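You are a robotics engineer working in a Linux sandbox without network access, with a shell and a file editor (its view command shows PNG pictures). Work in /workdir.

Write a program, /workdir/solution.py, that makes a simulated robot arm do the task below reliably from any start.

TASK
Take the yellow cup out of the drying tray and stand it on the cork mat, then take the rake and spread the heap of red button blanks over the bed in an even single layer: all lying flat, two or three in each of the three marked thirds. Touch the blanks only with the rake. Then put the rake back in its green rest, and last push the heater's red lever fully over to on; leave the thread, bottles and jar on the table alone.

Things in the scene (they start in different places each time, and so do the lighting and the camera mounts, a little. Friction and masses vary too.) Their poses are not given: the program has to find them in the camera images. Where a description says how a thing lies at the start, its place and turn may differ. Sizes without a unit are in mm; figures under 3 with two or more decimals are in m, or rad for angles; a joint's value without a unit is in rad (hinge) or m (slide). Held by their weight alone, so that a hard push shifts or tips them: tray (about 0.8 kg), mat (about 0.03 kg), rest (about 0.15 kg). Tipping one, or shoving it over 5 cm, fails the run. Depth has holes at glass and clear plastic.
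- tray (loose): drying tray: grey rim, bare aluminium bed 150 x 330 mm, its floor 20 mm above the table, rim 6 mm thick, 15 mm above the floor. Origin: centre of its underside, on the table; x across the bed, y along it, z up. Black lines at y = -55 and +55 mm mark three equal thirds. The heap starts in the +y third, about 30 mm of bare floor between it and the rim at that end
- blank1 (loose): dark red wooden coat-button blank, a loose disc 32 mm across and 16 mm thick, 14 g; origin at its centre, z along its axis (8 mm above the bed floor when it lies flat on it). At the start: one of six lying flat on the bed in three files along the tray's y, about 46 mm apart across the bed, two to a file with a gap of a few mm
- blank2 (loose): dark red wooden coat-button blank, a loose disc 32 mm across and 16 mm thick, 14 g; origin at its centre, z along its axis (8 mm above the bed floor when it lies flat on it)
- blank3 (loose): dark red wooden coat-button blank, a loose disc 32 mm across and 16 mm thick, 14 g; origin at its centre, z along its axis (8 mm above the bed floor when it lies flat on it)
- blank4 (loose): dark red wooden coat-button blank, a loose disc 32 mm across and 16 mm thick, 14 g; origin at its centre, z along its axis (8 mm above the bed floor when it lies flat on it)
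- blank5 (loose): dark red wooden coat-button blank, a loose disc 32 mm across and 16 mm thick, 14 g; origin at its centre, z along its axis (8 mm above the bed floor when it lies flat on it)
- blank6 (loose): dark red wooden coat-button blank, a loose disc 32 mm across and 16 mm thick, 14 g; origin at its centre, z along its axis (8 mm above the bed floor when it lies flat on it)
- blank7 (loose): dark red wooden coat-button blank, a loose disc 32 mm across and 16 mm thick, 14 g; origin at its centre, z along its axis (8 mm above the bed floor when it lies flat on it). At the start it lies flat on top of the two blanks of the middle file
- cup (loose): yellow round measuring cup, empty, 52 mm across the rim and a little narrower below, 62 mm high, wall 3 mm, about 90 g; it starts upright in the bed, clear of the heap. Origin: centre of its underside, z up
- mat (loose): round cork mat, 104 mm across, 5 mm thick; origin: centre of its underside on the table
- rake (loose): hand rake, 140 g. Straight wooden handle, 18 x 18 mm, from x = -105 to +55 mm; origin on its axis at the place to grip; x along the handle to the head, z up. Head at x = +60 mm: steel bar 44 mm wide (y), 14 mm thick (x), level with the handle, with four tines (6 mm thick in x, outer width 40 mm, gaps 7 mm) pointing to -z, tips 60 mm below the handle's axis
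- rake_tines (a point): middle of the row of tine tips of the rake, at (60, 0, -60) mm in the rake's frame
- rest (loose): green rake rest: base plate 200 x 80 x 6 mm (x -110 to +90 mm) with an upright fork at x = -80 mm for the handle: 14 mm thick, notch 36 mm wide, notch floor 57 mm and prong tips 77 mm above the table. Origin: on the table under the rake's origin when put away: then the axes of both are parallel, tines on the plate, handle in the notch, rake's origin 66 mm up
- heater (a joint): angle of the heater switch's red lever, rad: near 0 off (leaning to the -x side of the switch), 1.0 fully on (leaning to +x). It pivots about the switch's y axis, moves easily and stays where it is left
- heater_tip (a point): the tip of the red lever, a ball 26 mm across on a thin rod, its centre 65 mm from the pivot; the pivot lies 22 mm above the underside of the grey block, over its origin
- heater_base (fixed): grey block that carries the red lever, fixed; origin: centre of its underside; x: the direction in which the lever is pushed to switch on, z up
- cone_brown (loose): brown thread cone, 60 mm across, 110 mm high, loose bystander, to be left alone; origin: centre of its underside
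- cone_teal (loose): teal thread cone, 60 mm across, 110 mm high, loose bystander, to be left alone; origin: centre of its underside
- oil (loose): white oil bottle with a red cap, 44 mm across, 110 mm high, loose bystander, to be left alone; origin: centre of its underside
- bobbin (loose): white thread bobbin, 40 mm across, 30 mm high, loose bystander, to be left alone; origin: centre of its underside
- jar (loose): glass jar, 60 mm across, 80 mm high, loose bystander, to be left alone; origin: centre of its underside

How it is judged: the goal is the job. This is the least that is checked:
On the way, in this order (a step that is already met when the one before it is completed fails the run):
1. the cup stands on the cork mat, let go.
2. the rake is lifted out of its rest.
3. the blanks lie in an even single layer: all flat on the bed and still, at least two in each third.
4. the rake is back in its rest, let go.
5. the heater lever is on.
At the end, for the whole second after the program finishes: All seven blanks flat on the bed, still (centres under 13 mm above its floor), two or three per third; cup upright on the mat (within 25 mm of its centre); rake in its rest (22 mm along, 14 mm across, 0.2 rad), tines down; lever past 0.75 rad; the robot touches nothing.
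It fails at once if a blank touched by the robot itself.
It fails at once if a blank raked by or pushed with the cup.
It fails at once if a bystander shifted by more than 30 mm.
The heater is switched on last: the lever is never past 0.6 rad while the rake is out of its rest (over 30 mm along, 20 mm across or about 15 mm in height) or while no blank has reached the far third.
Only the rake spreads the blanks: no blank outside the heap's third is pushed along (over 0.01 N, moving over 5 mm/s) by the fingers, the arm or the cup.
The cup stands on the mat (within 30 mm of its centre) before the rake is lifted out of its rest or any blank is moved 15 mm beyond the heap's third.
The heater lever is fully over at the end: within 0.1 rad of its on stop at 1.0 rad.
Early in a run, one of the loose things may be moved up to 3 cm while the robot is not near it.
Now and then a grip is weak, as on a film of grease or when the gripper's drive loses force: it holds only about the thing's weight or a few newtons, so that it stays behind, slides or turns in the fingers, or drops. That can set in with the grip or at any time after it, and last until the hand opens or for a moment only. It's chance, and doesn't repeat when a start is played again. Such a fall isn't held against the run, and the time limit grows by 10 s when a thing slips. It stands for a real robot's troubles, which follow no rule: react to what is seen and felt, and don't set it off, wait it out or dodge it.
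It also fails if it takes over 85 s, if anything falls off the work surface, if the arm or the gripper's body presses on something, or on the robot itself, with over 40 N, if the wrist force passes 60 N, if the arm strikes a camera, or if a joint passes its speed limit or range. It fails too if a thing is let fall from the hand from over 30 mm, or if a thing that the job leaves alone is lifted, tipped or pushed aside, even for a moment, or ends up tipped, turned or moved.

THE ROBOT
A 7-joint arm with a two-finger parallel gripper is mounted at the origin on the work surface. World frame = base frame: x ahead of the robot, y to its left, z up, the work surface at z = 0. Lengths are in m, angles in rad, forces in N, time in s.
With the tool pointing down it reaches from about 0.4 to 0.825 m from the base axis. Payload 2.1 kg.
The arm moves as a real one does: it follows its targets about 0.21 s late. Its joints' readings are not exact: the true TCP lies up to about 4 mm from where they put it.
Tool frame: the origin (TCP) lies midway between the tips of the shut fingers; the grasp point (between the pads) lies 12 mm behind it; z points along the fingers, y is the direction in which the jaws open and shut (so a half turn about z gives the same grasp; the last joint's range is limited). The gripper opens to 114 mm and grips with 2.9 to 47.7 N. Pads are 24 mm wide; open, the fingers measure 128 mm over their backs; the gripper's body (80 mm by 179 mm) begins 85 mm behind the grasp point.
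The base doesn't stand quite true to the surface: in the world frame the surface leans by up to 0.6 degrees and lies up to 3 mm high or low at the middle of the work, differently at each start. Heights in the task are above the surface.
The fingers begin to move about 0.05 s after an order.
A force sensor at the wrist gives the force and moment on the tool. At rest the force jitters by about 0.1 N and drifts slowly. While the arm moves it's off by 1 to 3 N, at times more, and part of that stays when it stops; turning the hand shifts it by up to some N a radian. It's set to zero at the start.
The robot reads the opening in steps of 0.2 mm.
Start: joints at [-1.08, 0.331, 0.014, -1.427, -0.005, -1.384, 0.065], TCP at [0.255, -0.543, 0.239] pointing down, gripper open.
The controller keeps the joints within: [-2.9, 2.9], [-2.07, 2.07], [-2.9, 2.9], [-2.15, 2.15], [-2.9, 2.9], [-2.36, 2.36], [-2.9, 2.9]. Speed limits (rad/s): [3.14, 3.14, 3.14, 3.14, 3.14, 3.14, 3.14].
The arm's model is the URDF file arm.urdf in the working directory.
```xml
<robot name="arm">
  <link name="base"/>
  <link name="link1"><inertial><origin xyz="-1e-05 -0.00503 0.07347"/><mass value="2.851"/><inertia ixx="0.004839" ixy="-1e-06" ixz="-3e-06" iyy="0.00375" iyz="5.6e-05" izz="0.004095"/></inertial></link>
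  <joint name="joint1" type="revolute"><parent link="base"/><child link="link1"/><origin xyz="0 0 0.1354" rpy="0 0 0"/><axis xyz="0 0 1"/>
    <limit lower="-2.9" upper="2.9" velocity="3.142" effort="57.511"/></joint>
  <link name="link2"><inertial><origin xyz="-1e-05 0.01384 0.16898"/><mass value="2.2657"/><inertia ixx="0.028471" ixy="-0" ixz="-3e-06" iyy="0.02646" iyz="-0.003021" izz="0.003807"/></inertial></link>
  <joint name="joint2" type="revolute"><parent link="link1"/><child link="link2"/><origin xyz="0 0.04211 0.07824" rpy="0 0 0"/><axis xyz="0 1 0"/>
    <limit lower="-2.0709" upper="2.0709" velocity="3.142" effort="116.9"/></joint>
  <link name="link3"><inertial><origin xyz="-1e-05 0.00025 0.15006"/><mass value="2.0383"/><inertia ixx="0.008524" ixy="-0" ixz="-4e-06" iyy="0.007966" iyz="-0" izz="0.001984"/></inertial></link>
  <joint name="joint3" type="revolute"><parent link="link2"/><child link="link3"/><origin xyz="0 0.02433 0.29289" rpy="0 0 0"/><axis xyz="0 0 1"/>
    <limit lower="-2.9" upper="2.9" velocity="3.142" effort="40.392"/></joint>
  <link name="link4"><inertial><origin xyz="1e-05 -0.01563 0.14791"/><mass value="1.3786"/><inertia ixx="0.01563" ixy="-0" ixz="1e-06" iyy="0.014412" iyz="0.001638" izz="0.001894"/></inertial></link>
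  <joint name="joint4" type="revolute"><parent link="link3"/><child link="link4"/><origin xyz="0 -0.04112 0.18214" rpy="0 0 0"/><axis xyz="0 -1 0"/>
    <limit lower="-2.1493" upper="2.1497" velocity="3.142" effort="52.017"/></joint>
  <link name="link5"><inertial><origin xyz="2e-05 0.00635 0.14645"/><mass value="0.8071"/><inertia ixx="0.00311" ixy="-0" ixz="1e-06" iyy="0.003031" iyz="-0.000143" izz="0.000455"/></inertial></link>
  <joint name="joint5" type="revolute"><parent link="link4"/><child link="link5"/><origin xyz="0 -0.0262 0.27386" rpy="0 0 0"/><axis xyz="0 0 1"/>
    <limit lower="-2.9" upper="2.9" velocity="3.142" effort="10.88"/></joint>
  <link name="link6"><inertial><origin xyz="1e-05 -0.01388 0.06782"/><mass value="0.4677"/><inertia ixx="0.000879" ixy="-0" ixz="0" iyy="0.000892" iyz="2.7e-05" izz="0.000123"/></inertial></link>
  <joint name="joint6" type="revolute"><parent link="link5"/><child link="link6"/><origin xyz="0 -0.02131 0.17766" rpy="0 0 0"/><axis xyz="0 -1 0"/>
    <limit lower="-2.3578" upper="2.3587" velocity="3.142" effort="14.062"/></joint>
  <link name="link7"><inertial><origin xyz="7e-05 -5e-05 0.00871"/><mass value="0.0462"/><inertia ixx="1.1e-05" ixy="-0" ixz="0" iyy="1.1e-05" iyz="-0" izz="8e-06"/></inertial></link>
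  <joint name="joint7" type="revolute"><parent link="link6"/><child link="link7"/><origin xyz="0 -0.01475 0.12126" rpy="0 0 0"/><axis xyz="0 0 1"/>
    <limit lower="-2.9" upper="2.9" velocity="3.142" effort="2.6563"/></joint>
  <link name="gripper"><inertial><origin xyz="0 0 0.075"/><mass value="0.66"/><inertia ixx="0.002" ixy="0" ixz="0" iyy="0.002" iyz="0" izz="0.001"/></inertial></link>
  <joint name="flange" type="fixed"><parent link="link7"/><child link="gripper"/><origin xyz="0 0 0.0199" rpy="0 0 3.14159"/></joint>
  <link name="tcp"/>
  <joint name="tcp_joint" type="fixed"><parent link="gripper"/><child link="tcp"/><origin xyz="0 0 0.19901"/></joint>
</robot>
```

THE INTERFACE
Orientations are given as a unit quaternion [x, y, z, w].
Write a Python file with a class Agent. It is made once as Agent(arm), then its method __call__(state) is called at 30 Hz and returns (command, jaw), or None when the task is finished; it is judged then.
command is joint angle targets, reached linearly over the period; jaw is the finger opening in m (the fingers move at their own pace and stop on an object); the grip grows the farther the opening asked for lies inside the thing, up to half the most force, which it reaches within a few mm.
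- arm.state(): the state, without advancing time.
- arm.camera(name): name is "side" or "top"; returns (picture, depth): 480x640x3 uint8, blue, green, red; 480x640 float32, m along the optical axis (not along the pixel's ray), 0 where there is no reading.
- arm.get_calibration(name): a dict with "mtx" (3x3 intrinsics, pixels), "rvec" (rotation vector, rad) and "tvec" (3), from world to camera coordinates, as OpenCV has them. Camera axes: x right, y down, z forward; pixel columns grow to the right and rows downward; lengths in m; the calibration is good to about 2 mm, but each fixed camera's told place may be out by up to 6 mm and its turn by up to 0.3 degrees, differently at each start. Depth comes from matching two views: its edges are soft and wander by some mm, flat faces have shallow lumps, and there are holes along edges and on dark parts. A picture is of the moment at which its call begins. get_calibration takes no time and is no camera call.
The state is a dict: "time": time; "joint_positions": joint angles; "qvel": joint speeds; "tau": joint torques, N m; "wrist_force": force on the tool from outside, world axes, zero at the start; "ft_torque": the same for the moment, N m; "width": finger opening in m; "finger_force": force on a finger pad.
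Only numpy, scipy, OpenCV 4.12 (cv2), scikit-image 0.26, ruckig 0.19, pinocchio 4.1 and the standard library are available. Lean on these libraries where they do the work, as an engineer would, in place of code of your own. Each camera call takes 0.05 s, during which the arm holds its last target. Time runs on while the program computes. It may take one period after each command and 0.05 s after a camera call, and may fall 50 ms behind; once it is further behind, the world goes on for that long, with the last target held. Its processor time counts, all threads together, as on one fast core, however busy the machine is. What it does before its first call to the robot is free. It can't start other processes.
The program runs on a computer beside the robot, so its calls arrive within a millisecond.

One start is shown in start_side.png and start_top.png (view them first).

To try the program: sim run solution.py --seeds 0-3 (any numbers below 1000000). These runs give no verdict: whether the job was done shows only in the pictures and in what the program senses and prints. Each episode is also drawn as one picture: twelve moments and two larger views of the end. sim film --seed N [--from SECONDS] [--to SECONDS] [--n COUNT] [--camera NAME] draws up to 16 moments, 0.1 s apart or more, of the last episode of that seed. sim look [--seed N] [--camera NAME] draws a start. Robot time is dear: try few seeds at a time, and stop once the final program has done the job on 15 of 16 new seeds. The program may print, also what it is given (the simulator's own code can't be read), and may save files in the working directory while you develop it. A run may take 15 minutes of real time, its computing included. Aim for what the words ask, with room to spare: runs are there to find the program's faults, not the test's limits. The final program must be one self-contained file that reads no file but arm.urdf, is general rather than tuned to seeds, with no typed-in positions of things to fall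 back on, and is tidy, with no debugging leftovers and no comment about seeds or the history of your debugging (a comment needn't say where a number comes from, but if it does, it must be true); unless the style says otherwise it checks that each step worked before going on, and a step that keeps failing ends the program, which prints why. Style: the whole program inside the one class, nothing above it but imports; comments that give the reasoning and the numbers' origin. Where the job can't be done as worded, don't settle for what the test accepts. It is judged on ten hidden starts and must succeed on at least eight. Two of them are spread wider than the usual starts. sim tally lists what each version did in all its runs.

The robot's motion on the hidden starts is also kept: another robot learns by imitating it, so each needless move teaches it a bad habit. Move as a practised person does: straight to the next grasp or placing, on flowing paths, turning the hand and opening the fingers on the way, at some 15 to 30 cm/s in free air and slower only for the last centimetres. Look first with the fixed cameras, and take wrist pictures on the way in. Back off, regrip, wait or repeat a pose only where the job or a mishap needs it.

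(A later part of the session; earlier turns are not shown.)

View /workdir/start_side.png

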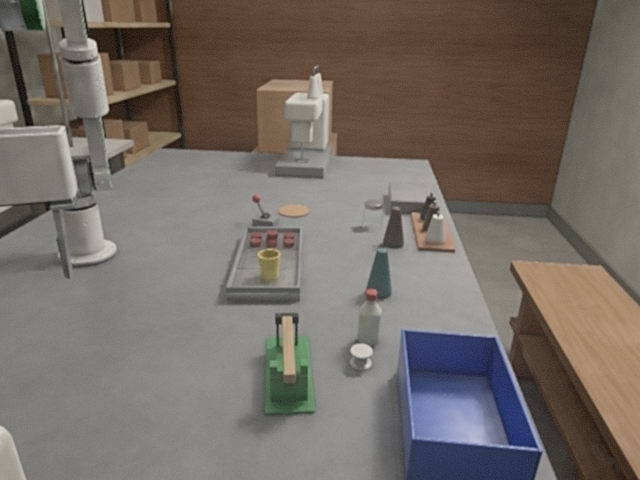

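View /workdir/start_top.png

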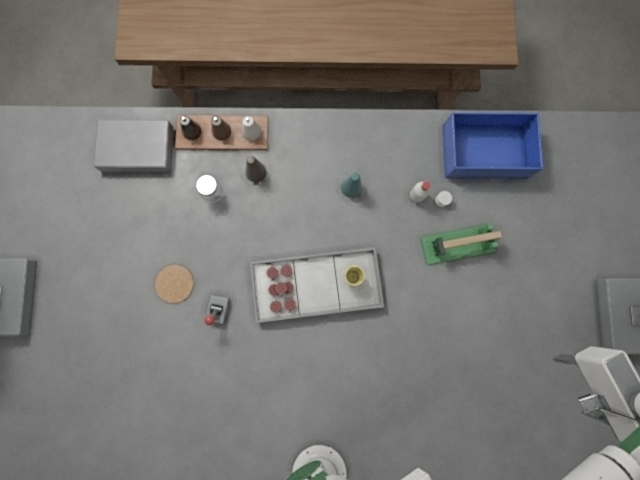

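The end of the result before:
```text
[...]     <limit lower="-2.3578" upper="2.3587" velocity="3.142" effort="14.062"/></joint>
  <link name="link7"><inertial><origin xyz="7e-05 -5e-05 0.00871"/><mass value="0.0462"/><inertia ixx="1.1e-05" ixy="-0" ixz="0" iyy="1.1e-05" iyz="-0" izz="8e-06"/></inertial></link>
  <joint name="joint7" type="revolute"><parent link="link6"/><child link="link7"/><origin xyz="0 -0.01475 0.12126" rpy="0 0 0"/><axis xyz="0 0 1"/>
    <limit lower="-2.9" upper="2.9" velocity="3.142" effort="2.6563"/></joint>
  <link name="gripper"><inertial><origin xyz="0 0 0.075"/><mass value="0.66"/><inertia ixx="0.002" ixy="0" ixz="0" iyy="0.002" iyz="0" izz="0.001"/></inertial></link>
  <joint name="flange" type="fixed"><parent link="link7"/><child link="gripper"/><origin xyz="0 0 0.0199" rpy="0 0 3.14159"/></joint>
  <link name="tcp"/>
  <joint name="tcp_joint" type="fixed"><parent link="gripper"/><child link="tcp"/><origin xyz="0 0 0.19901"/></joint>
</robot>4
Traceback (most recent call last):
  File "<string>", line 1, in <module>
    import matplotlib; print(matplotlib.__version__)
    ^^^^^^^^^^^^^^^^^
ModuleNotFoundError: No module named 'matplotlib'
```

```bash
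cd /workdir; for c in run look film tally; do sim $c --help; done; ls pics; python3 -m pip list 2>/dev/null; python3 --version
```

```text
usage: sim run [-h] [--seeds SEEDS] [--film] program

positional arguments:
  program

options:
  -h, --help     show this help message and exit
  --seeds SEEDS
  --film
usage: sim look [-h] [--seed SEED] [--camera CAMERA]

options:
  -h, --help       show this help message and exit
  --seed SEED
  --camera CAMERA
usage: sim film [-h] [--seed SEED] [--from START] [--to STOP] [--n N]
                [--camera CAMERA]

options:
  -h, --help       show this help message and exit
  --seed SEED
  --from START
  --to STOP
  --n N
  --camera CAMERA
usage: sim tally [-h] [program]

positional arguments:
  program

options:
  -h, --help  show this help message and exit
Python 3.13.15
```

```bash
cd /workdir; python3 -c "
import importlib
for m in ['mujoco','numpy','scipy','cv2','skimage','ruckig','pinocchio','numba']:
    try:
        x=importlib.import_module(m); print(m,getattr(x,'__version__','?'))
    except Exception as e: print(m,'no',e)
"; which gcc g++; for s in 1 2 3 4; do sim look --seed $s --camera top; done; ls pics
```

```text
mujoco 3.10.0
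numpy 2.3.5
scipy 1.16.1
cv2 4.12.0
skimage 0.26.0
ruckig 0.19.4
pinocchio 4.1.0
numba no No module named 'numba'
picture: /workdir/pics/look_1.png
picture: /workdir/pics/look_2.png
picture: /workdir/pics/look_3.png
picture: /workdir/pics/look_4.png
look_1.png
look_2.png
look_3.png
look_4.png
which: no gcc in (/usr/local/sbin:/usr/local/bin:/usr/sbin:/usr/bin:/sbin:/bin)
which: no g++ in (/usr/local/sbin:/usr/local/bin:/usr/sbin:/usr/bin:/sbin:/bin)
```

```bash
cd /workdir; for s in 5 6 7 8 9; do sim look --seed $s --camera top >/dev/null; done; python3 -c "
import cv2,numpy as np
ims=[cv2.imread(f'pics/look_{s}.png') for s in range(1,10)]
print(ims[0].shape)
ims=[cv2.resize(i,(640,480)) for i in ims]
cv2.imwrite('pics/m.png',np.vstack([np.hstack(ims[i:i+3]) for i in (0,3,6)]))"
```

View /workdir/pics/m.png

```text
(480, 640, 3)
```

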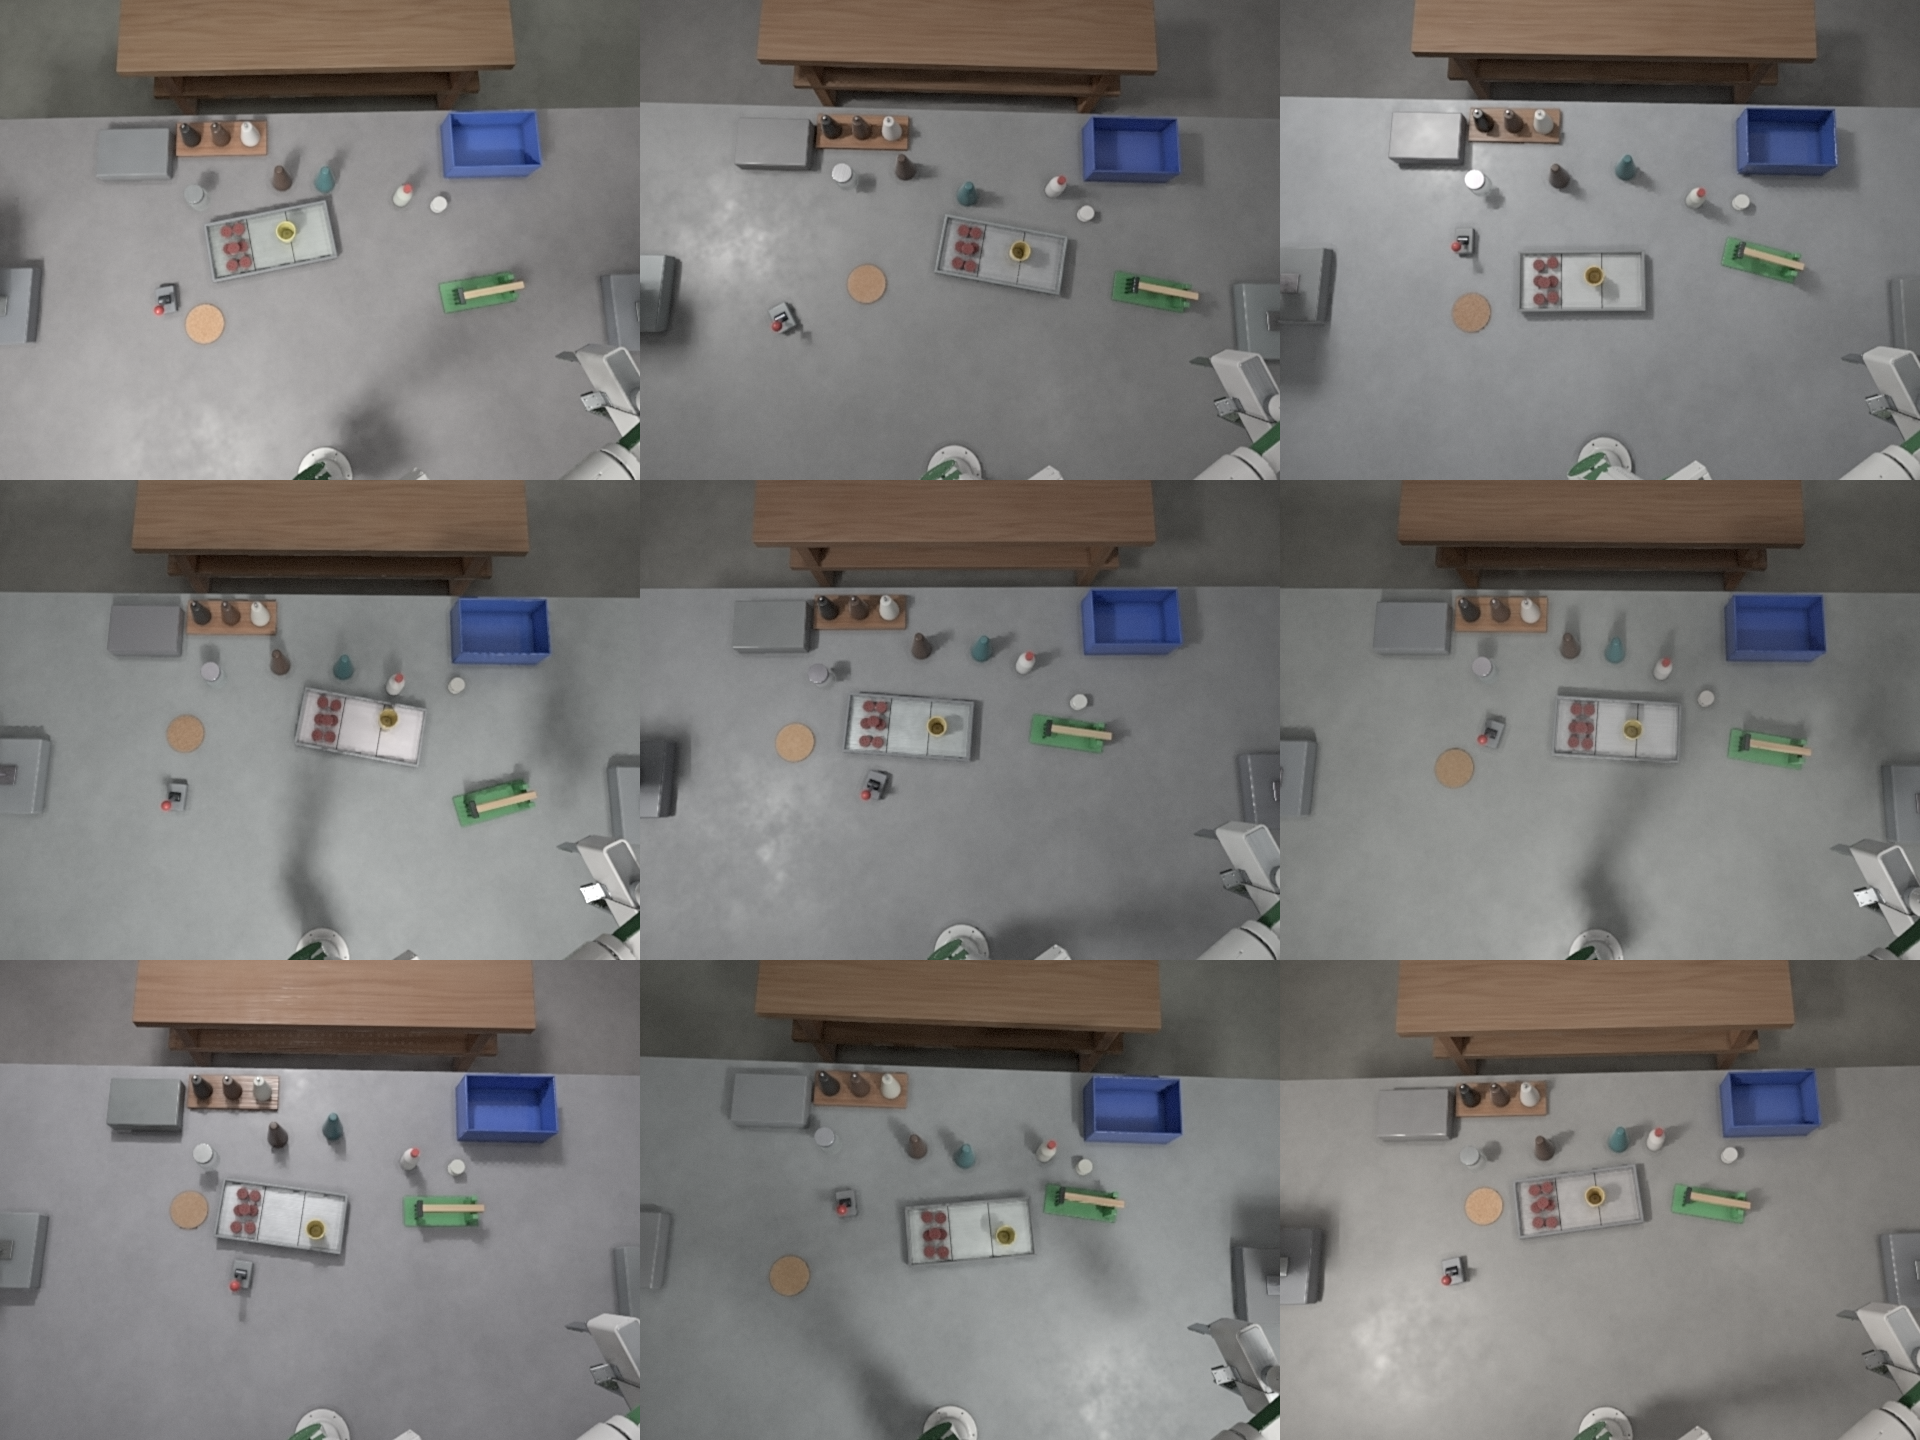

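```bash
mkdir -p /workdir/dev/data; cd /workdir; cat > dev/grab.py <<'E'
import numpy as np, pickle, time, os
class Agent:
    def __init__(s, arm):
        s.arm=arm
    def __call__(s, st):
        a=s.arm; d={'state':st}
        for n in ('top','side'):
            d[n]=[a.camera(n) for _ in range(3)]
            d[n+'_cal']=a.get_calibration(n)
        k=len([f for f in os.listdir('dev/data') if f.startswith('g')])
        pickle.dump(d,open(f'dev/data/g{k}.pkl','wb'))
        print(k, st if k==0 else '', d['top_cal'] if k==0 else '', d['side_cal'] if k==0 else '')
        return None
E
time sim run dev/grab.py --seeds 0-7; ls dev/data pics
```

```text
seed 0: ran (1.6 s)
  peaks (forces smoothed over 0.04 s; joint_speed as a share of its limit): {'wrist_N': 0.04, 'joint_speed': 0.0}
  printed:
    3   
seed 1: ran (1.6 s)
  peaks (forces smoothed over 0.04 s; joint_speed as a share of its limit): {'wrist_N': 0.25, 'joint_speed': 0.01}
  printed:
    1   
seed 2: ran (1.6 s)
  peaks (forces smoothed over 0.04 s; joint_speed as a share of its limit): {'wrist_N': 0.16, 'joint_speed': 0.0}
  printed:
    2   
seed 3: ran (1.6 s)
  peaks (forces smoothed over 0.04 s; joint_speed as a share of its limit): {'wrist_N': 0.25, 'joint_speed': 0.01}
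  printed:
    0 {'time': 0.0, 'joint_positions': array([-1.07836632,  0.33473728,  0.01739816, -1.43146373, -0.0044804 ,
           -1.38358724,  0.06681331]), 'qvel': array([-0.00571409,  0.00566757, -0.00521911, -0.00612957, -0.00908092,
           -0.00590416, -0.00162259]), 'tau': array([ -0.23594524, -19.1731695 ,  -1.08446608,  10.0383224 ,
            -0.57217987,  -0.28828265,   0.02744392]), 'wrist_force': array([0., 0., 0.]), 'ft_torque': array([-0.00351583, -0.00488764, -0.00747405]), 'finger_force': 0.0, 'width': 0.113471} {'mtx': array([[443.06602814,   0.        , 320.74918831],
           [  0.        , 443.06602814, 240.12111178],
           [  0.        ,   0.        ,   1.        ]]), 'rvec': array([ 2.16508022, -2.11668224,  0.14303879]), 'tvec': array([0.00490357, 0.5854086 , 1.15484074])} {'mtx': array([[474.64917909,   0.        , 317.50860762],
           [  0.        , 474.64917909, 235.35491001],
           [  0.        ,   0.        ,   1.        ]]), 'rvec': array([ 1.98008726,  0.10841479, -0.04394386]), 'tvec': array([-0.58653861,  0.03895827,  1.20131669])}
seed 4: ran (1.6 s)
  peaks (forces smoothed over 0.04 s; joint_speed as a share of its limit): {'wrist_N': 0.2, 'joint_speed': 0.0}
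  printed:
    5   
seed 5: ran (1.6 s)
  peaks (forces smoothed over 0.04 s; joint_speed as a share of its limit): {'wrist_N': 0.27, 'joint_speed': 0.0}
  printed:
    4   
seed 6: ran (1.6 s)
  peaks (forces smoothed over 0.04 s; joint_speed as a share of its limit): {'wrist_N': 0.25, 'joint_speed': 0.01}
  printed:
    6   
seed 7: ran (1.6 s)
  peaks (forces smoothed over 0.04 s; joint_speed as a share of its limit): {'wrist_N': 0.19, 'joint_speed': 0.0}
  printed:
    7   
8 run
dev/data:
g0.pkl
g1.pkl
g2.pkl
g3.pkl
g4.pkl
g5.pkl
g6.pkl
g7.pkl

pics:
look_1.png
look_2.png
look_3.png
look_4.png
look_5.png
look_6.png
look_7.png
look_8.png
look_9.png
m.png

real	0m12.015s
user	0m0.044s
sys	0m0.000s
```

```bash
cd /workdir; cat > dev/v1.py <<'E'
import pickle, numpy as np, cv2
def cloud(dep,cal):
    K=cal['mtx'];R=cv2.Rodrigues(np.array(cal['rvec'],float))[0];t=np.array(cal['tvec']).ravel()
    v,u=np.mgrid[:480,:640]
    P=np.dstack([(u-K[0,2])/K[0,0]*dep,(v-K[1,2])/K[1,1]*dep,dep])
    return (P-t)@R, -R.T@t
rows=[]
for k in (0,1):
    d=pickle.load(open(f'dev/data/g{k}.pkl','rb'))
    im,dep=d['top'][0]; P,c=cloud(dep,d['top_cal']); print(c, cloud(dep,d['side_cal'])[1])
    z=P[...,2]; zi=cv2.applyColorMap(np.clip((z+0.01)/0.1*255,0,255).astype(np.uint8),cv2.COLORMAP_TURBO); zi[dep==0]=0
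    s=np.s_[170:350,130:550]
    rows+= [cv2.resize(x[s],None,fx=4,fy=4,interpolation=cv2.INTER_CUBIC if x is im else cv2.INTER_NEAREST) for x in (im,zi)]
    m=(dep>0)&(d['top'][1][1]>0); df=(dep-d['top'][1][1])[s][m[s]]; print(np.std(df),np.median(abs(df)))
cv2.imwrite('pics/a.png',np.vstack(rows[:2]));cv2.imwrite('pics/b.png',np.vstack(rows[2:]))
d=pickle.load(open(f'dev/data/g0.pkl','rb'))
im,dep=d['side'][0]; P,c=cloud(dep,d['side_cal'])
z=P[...,2]; zi=cv2.applyColorMap(np.clip((z+0.01)/0.1*255,0,255).astype(np.uint8),cv2.COLORMAP_TURBO); zi[dep==0]=0
s=np.s_[160:440,170:430]
cv2.imwrite('pics/c.png',np.hstack([cv2.resize(x[s],None,fx=3.5,fy=3.5,interpolation=cv2.INTER_CUBIC if x is im else cv2.INTER_NEAREST) for x in (im,zi)]))
E
python3 dev/v1.py
```

View /workdir/pics/a.png

View /workdir/pics/b.png

View /workdir/pics/c.png

```text
[0.41259806 0.00261342 1.22724912] [ 0.67886419 -1.02427404  0.52793292]
0.0040148087 0.00255692
[0.41049396 0.00666692 1.226546  ] [ 0.70866443 -1.0319756   0.54559033]
0.0040318547 0.002590537
```

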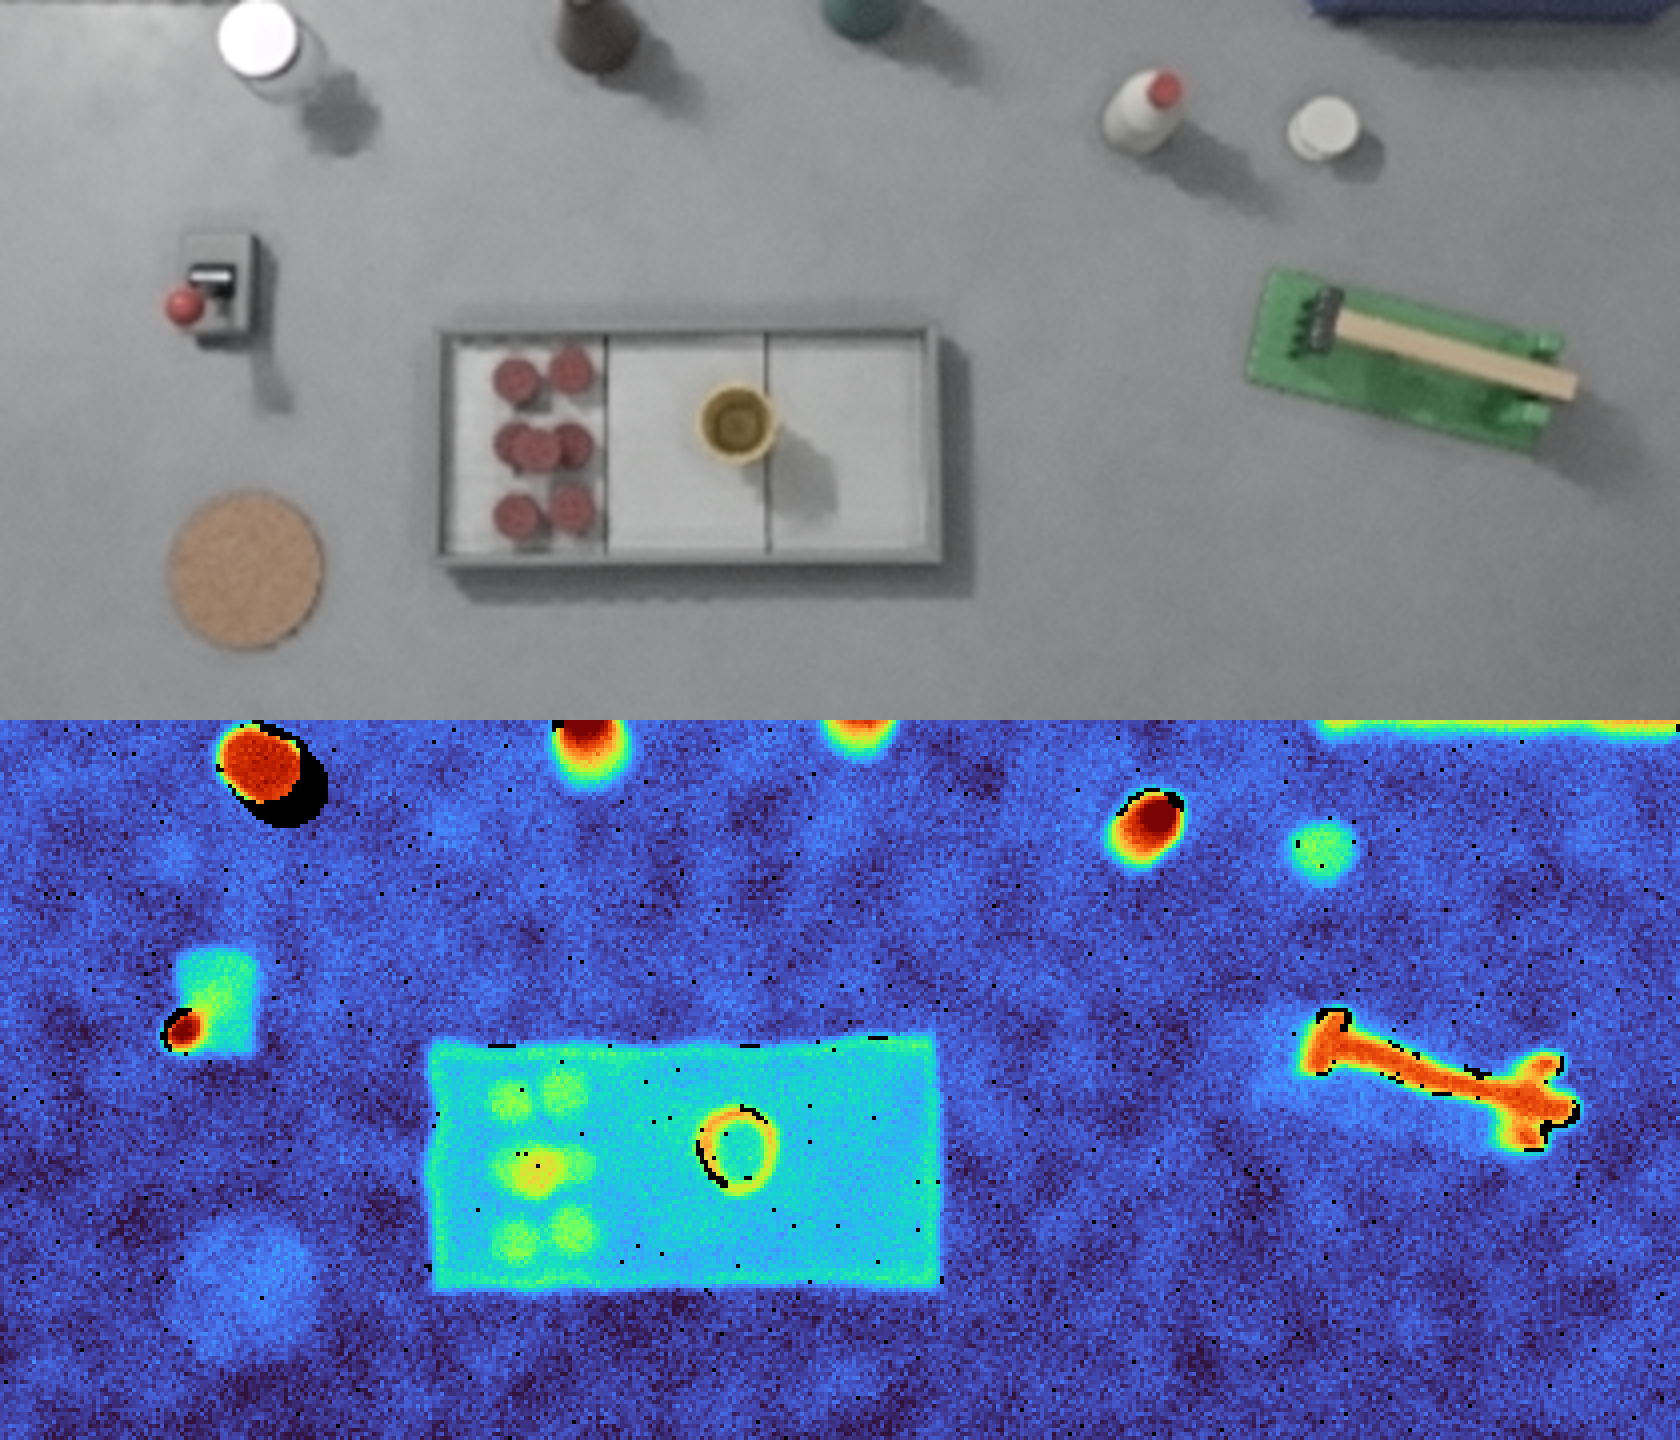

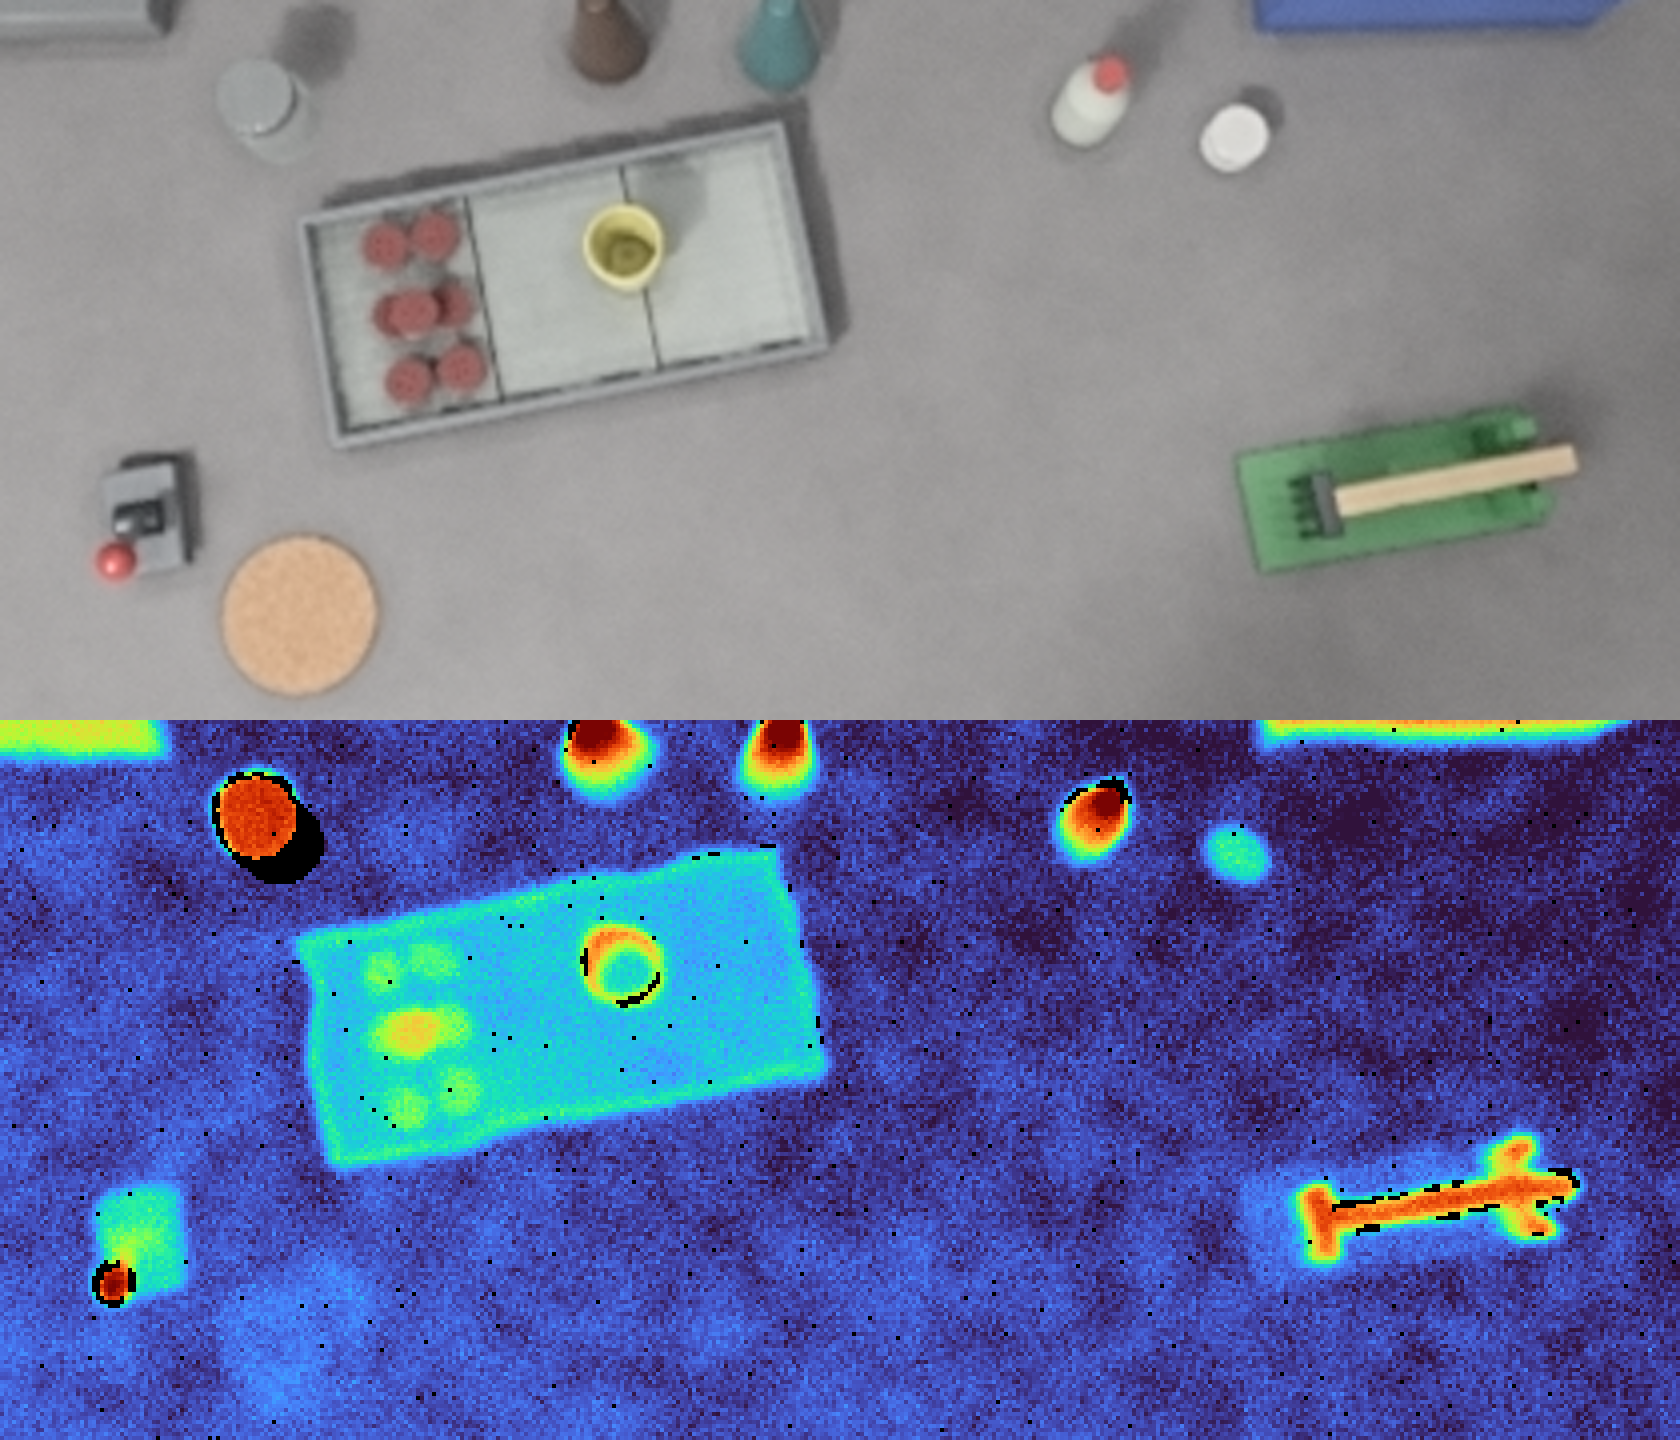

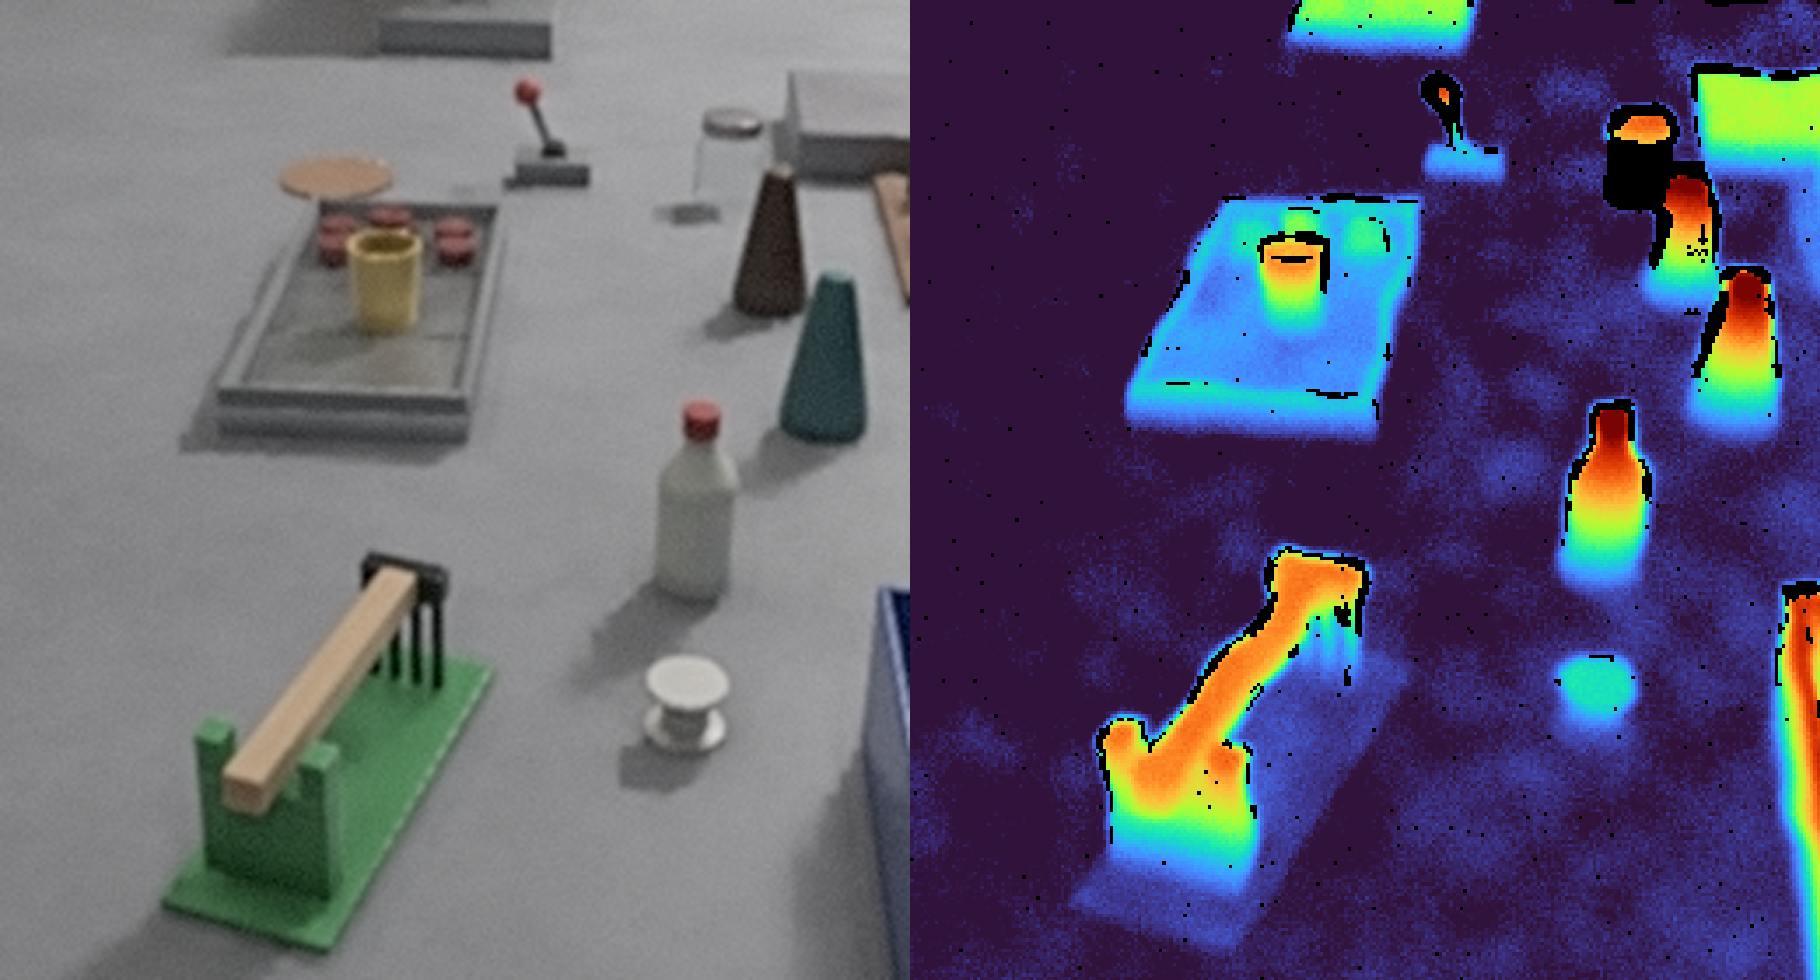

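```bash
cd /workdir; cat > dev/v2.py <<'E'
import pickle, numpy as np, cv2
def cloud(dep,cal):
    K=cal['mtx'];R=cv2.Rodrigues(np.array(cal['rvec'],float))[0];t=np.array(cal['tvec']).ravel()
    v,u=np.mgrid[:480,:640]
    P=np.dstack([(u-K[0,2])/K[0,0]*dep,(v-K[1,2])/K[1,1]*dep,dep])
    return (P-t)@R, -R.T@t
tiles=[]
for k in range(8):
    d=pickle.load(open(f'dev/data/g{k}.pkl','rb'))
    out=[]
    for n in ('top','side'):
        im,dep=d[n][0]; P,c=cloud(dep,d[n+'_cal'])
        m=(dep>0)&(P[...,0]>.25)&(P[...,0]<.85)&(abs(P[...,1])<.55)&(abs(P[...,2])<.02)
        Q=P[m];C=im[m];A=np.c_[np.ones(len(Q)),Q[:,0]-.55,Q[:,1]];w=np.ones(len(Q),bool)
        for i in range(4):
            co=np.linalg.lstsq(A[w],Q[w,2],rcond=None)[0]; r=Q[:,2]-A@co; w=abs(r)<.006
        out+=[n,np.round(co*1000,1),np.median(C,0)]
        if n=='top':
            g=np.median(C,0); wb=np.clip(im*(128/g),0,255).astype(np.uint8); hsv=cv2.cvtColor(wb,cv2.COLOR_BGR2HSV)
            H=P[...,2]-(co[0]+co[1]*(P[...,0]-.55)+co[2]*P[...,1])
            msk=(hsv[...,1]>45).astype(np.uint8)
            msk[:160]=0;msk[370:]=0
            for nm,lo,hi in (('red',-8,6),('or',7,20),('ye',21,38),('gr',45,80)):
                h=hsv[...,0].astype(int);h[h>160]-=180
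                mm=msk&(h>=lo)&(h<=hi)
                n_,lab,st,ce=cv2.connectedComponentsWithStats(mm.astype(np.uint8))
                for i in range(1,n_):
                    if st[i,4]>30:
                        s=lab==i
                        print('   ',nm,st[i,4],np.round(ce[i]),'h',np.percentile(h[s],[10,50,90]),'s',np.percentile(hsv[...,1][s],[10,50,90]).round(),'v',np.median(hsv[...,2][s]),'H',np.round(np.percentile(H[s&(dep>0)],[50,90])*1000),np.round(np.median(P[s&(dep>0)],0)[:2],3)) if k in(0,2,5,7) else 0
    print(k,*out)
E
python3 dev/v2.py
```

```bash
cd /workdir; cat > dev/k1.py <<'E'
import pinocchio as pin, numpy as np
np.set_printoptions(precision=3,suppress=True)
m=pin.buildModelFromUrdf('arm.urdf');d=m.createData();f=m.getFrameId('tcp')
q0=np.array([-1.08, 0.331, 0.014, -1.427, -0.005, -1.384, 0.065])
pin.framesForwardKinematics(m,d,q0);print(d.oMf[f]); print([d.oMi[i].translation for i in range(1,8)])
def ik(p,yaw,q):
    c,s=np.cos(yaw),np.sin(yaw)
    R=np.array([[c,s,0],[s,-c,0],[0,0,-1]])
    for i in range(200):
        J=pin.computeFrameJacobian(m,d,q,f,pin.LOCAL_WORLD_ALIGNED);pin.framesForwardKinematics(m,d,q);M=d.oMf[f]
        e=np.r_[p-M.translation,pin.log3(R@M.rotation.T)]
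        Jp=J.T@np.linalg.inv(J@J.T+1e-5*np.eye(6))
        z=np.zeros(7);z[2]=-q[2]*.1
        q=q+.3*Jp@e+(np.eye(7)-Jp@J)@z
    return q,np.linalg.norm(e)
for p in [(.6,0,.07),(.35,0,.07),(.3,.25,.07),(.38,.45,.05),(.7,.45,.07),(.65,-.5,.05),(.8,0,.15),(.75,-.4,.15)]:
  for yaw in (np.pi/2,-np.pi/2):
    print(p,yaw,*ik(np.array(p),yaw,q0.copy()))
E
python3 dev/k1.py
```

```text
    red 71 [421. 192.] h [0. 1. 4.] s [ 55.  91. 117.] v 128.0 H [100. 110.] [ 0.706 -0.239]
    red 91 [176. 246.] h [0. 0. 1.] s [ 55.  96. 120.] v 124.0 H [79. 92.] [0.554 0.396]
    red 212 [266. 264.] h [1. 1. 2.] s [54. 76. 95.] v 108.0 H [33. 38.] [0.519 0.163]
    red 247 [266. 281.] h [1. 1. 2.] s [58. 83. 95.] v 100.0 H [40. 51.] [0.471 0.162]
    red 232 [266. 298.] h [1. 2. 3.] s [53. 74. 93.] v 105.0 H [34. 38.] [0.427 0.159]
    or 248 [495. 259.] h [17. 18. 20.] s [55. 63. 67.] v 162.0 H [72. 76.] [ 0.541 -0.443]
    or 285 [314. 276.] h [19. 20. 20.] s [ 62. 123. 147.] v 100.0 H [36. 58.] [0.489 0.035]
    or 1139 [191. 312.] h [12. 13. 13.] s [60. 81. 85.] v 140.0 H [ 6. 10.] [0.384 0.368]
    ye 112 [492. 255.] h [21. 26. 35.] s [52. 55. 60.] v 149.0 H [44. 67.] [ 0.557 -0.45 ]
    ye 110 [492. 261.] h [21.  27.  35.1] s [54. 59. 66.] v 119.0 H [70. 75.] [ 0.536 -0.432]
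    gr 1250 [475. 264.] h [60. 64. 64.] s [59. 82. 97.] v 95.0 H [ 8. 41.] [ 0.529 -0.401]
    gr 301 [493. 251.] h [50. 61. 64.] s [51. 66. 82.] v 113.0 H [ 7. 59.] [ 0.57  -0.464]
0 top [-1.8  9.5 -0.2] [144. 143. 142.] side [-9.9 12.2 -2.5] [135. 134. 134.]
1 top [-3.2 -9.8  4.7] [153. 154. 156.] side [ -3.7 -10.2  -1.1] [136. 135. 139.]
    red 69 [421. 180.] h [-1.   0.   0.2] s [ 50.  91. 114.] v 131.0 H [102. 109.] [ 0.763 -0.268]
    red 236 [329. 232.] h [-1. -1.  0.] s [55. 83. 99.] v 110.0 H [32. 37.] [ 0.634 -0.03 ]
    red 255 [327. 248.] h [-1.  0.  0.] s [ 57.  89. 103.] v 106.0 H [38. 51.] [ 0.589 -0.024]
    red 236 [324. 264.] h [-1.  0.  0.] s [55. 82. 98.] v 109.0 H [33. 38.] [ 0.545 -0.017]
    red 103 [136. 326.] h [-2. -1.  0.] s [ 54.  99. 123.] v 125.0 H [71. 90.] [0.376 0.457]
    or 1162 [227. 283.] h [13. 13. 14.] s [57. 82. 84.] v 166.0 H [5. 8.] [0.49  0.248]
    or 280 [531. 291.] h [15. 17. 19.] s [53. 60. 64.] v 173.0 H [71. 75.] [ 0.479 -0.563]
    ye 302 [381. 250.] h [21. 21. 22.] s [ 54.  98. 153.] v 128.0 H [41. 62.] [ 0.584 -0.172]
    ye 90 [524. 287.] h [21. 27. 36.] s [50. 53. 59.] v 148.0 H [50. 67.] [ 0.494 -0.548]
    ye 99 [523. 293.] h [21. 27. 37.] s [55. 59. 77.] v 117.0 H [63. 71.] [ 0.474 -0.54 ]
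    gr 1645 [507. 293.] h [59. 65. 66.] s [57. 84. 98.] v 102.0 H [ 8. 44.] [ 0.471 -0.522]
2 top [5.9 5.2 7.3] [124. 125. 125.] side [-1.7  7.6  8.6] [145. 148. 152.]
3 top [-1.3  0.4  6.8] [149. 150. 148.] side [ 3.  -3.4  8.3] [148. 150. 151.]
4 top [-4.3 -0.   8.8] [128. 127. 126.] side [-1.   2.5 10.9] [138. 137. 140.]
    red 73 [399. 198.] h [0. 1. 2.] s [ 51.  84. 112.] v 119.0 H [ 99. 108.] [ 0.712 -0.194]
    red 114 [323. 222.] h [-1.  0.  1.] s [52. 81. 99.] v 88.0 H [35. 39.] [0.66  0.006]
    red 106 [335. 225.] h [-1.  0.  1.] s [ 56.  84. 101.] v 87.0 H [35. 38.] [ 0.652 -0.027]
    red 253 [326. 239.] h [-1.  0.  1.] s [ 54.  89. 102.] v 88.0 H [40. 54.] [ 0.61  -0.003]
    red 230 [323. 256.] h [-1.  0.  1.] s [ 54.  81. 101.] v 92.0 H [31. 37.] [0.567 0.005]
    red 102 [166. 325.] h [-1.  0.  1.] s [ 56. 100. 122.] v 136.0 H [81. 93.] [0.377 0.404]
    or 184 [280. 183.] h [ 8.  9. 10.] s [47. 54. 61.] v 73.0 H [ 72. 107.] [0.76  0.125]
    or 268 [388. 238.] h [18. 20. 20.] s [ 53.  98. 135.] v 110.5 H [45. 60.] [ 0.613 -0.171]
    or 1067 [185. 253.] h [12. 13. 13.] s [61. 86. 88.] v 136.0 H [5. 9.] [0.573 0.393]
    or 334 [507. 321.] h [15. 16. 19.] s [55. 64. 69.] v 170.0 H [71. 76.] [ 0.397 -0.475]
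    ye 53 [388. 234.] h [21. 21. 21.] s [102. 118. 142.] v 121.0 H [58. 67.] [ 0.626 -0.17 ]
    ye 80 [502. 319.] h [22. 27. 36.] s [56. 59. 68.] v 122.5 H [45. 60.] [ 0.406 -0.483]
    ye 85 [504. 325.] h [21.  28.  36.6] s [49. 53. 57.] v 148.0 H [66. 72.] [ 0.387 -0.469]
    gr 1650 [490. 322.] h [58. 63. 64.] s [56. 74. 87.] v 115.0 H [ 6. 44.] [ 0.395 -0.449]
5 top [-3.2 -7.9 -2.4] [150. 151. 148.] side [ 2.4 -7.3  1. ] [150. 151. 151.]
6 top [ 4.1 -5.9 -2.6] [135. 137. 136.] side [ 2.6 -1.9  0.4] [131. 137. 136.]
    red 76 [415. 192.] h [1. 1. 3.] s [ 52.  90. 114.] v 148.0 H [102. 109.] [ 0.72  -0.223]
    red 206 [248. 235.] h [1. 2. 3.] s [54. 74. 87.] v 111.0 H [35. 40.] [0.612 0.213]
    red 247 [246. 250.] h [1. 2. 2.] s [56. 83. 97.] v 103.0 H [40. 53.] [0.57  0.215]
    red 105 [236. 267.] h [1. 2. 3.] s [52. 76. 94.] v 108.0 H [34. 38.] [0.524 0.241]
    red 110 [249. 267.] h [1. 2. 2.] s [52. 77. 95.] v 110.0 H [32. 37.] [0.525 0.205]
    red 119 [235. 325.] h [0. 1. 2.] s [ 54.  95. 127.] v 128.0 H [75. 89.] [0.373 0.224]
    or 1102 [189. 250.] h [15. 15. 15.] s [58. 80. 82.] v 146.0 H [4. 7.] [0.572 0.38 ]
    or 214 [456. 248.] h [17. 19. 20.] s [56. 65. 69.] v 170.0 H [73. 77.] [ 0.585 -0.337]
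    ye 117 [452. 245.] h [21. 26. 32.] s [51. 58. 65.] v 161.0 H [67. 73.] [ 0.593 -0.328]
    ye 114 [452. 251.] h [22.  25.5 32. ] s [58. 60. 64.] v 123.0 H [66. 73.] [ 0.579 -0.327]
    ye 321 [315. 269.] h [23. 23. 25.] s [ 55. 119. 138.] v 107.0 H [39. 59.] [0.524 0.03 ]
    gr 1610 [438. 252.] h [58. 64. 65.] s [57. 79. 90.] v 125.0 H [ 8. 50.] [ 0.573 -0.304]
7 top [1.9 8.3 7.2] [147. 143. 144.] side [-0.1  5.9  7.4] [138. 136. 137.]
```

```text
  R =
    0.425912    -0.904765 -0.000499211
   -0.904765    -0.425912  0.000152848
-0.000350912  0.000386569           -1
  p =  0.255278 -0.543026  0.238402

[array([0.   , 0.   , 0.135]), array([0.037, 0.02 , 0.214]), array([ 0.103, -0.053,  0.491]), array([ 0.095, -0.125,  0.663]), array([ 0.203, -0.373,  0.612]), array([ 0.268, -0.536,  0.579]), array([ 0.255, -0.543,  0.457])]
(0.6, 0, 0.07) 1.5707963267948966 [ 0.062  0.458  0.    -1.646 -0.    -1.038 -1.509] 9.049706810784626e-11
(0.6, 0, 0.07) -1.5707963267948966 [ 0.062  0.458  0.    -1.646 -0.    -1.038  1.632] 4.7999836434821833e-11
(0.35, 0, 0.07) 1.5707963267948966 [ 0.106 -0.016  0.    -2.251  0.    -0.906 -1.465] 1.9596196230739512e-10
(0.35, 0, 0.07) -1.5707963267948966 [ 0.106 -0.016  0.    -2.251  0.    -0.906  1.677] 1.9907737513328588e-10
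(0.3, 0.25, 0.07) 1.5707963267948966 [ 0.789  0.068  0.    -2.164 -0.    -0.909 -0.781] 2.0549774969884065e-10
(0.3, 0.25, 0.07) -1.5707963267948966 [ 0.789  0.068  0.    -2.164 -0.    -0.909  2.36 ] 2.925980917422666e-10
(0.38, 0.45, 0.05) 1.5707963267948966 [ 0.932  0.461  0.    -1.694 -0.    -0.987 -0.638] 2.2728266989386721e-10
(0.38, 0.45, 0.05) -1.5707963267948966 [ 0.932  0.461  0.    -1.694 -0.    -0.987  2.503] 2.944888867080635e-10
(0.7, 0.45, 0.07) 1.5707963267948966 [ 0.616  0.952  0.    -0.796 -0.    -1.395 -0.955] 1.9922404382061096e-10
(0.7, 0.45, 0.07) -1.5707963267948966 [ 0.616  0.952  0.    -0.796 -0.    -1.395  2.187] 1.638509165129104e-10
(0.65, -0.5, 0.05) 1.5707963267948966 [-0.611  0.93   0.    -0.882 -0.    -1.33  -2.181] 1.4206562298390487e-10
(0.65, -0.5, 0.05) -1.5707963267948966 [-0.611  0.93   0.    -0.882 -0.    -1.33   0.96 ] 2.7524678785877754e-11
(0.8, 0, 0.15) 1.5707963267948966 [ 0.046  0.828  0.    -0.842 -0.    -1.471 -1.525] 7.722727259356197e-11
(0.8, 0, 0.15) -1.5707963267948966 [ 0.046  0.828  0.    -0.842 -0.    -1.471  1.617] 3.797158188311091e-11
(0.75, -0.4, 0.15) 1.5707963267948966 [-0.446  0.993  0.    -0.539 -0.    -1.609 -2.017] 1.0735594900685466e-10
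(0.75, -0.4, 0.15) -1.5707963267948966 [-0.446  0.993  0.    -0.539 -0.    -1.609  1.124] 3.475986292762483e-11
```

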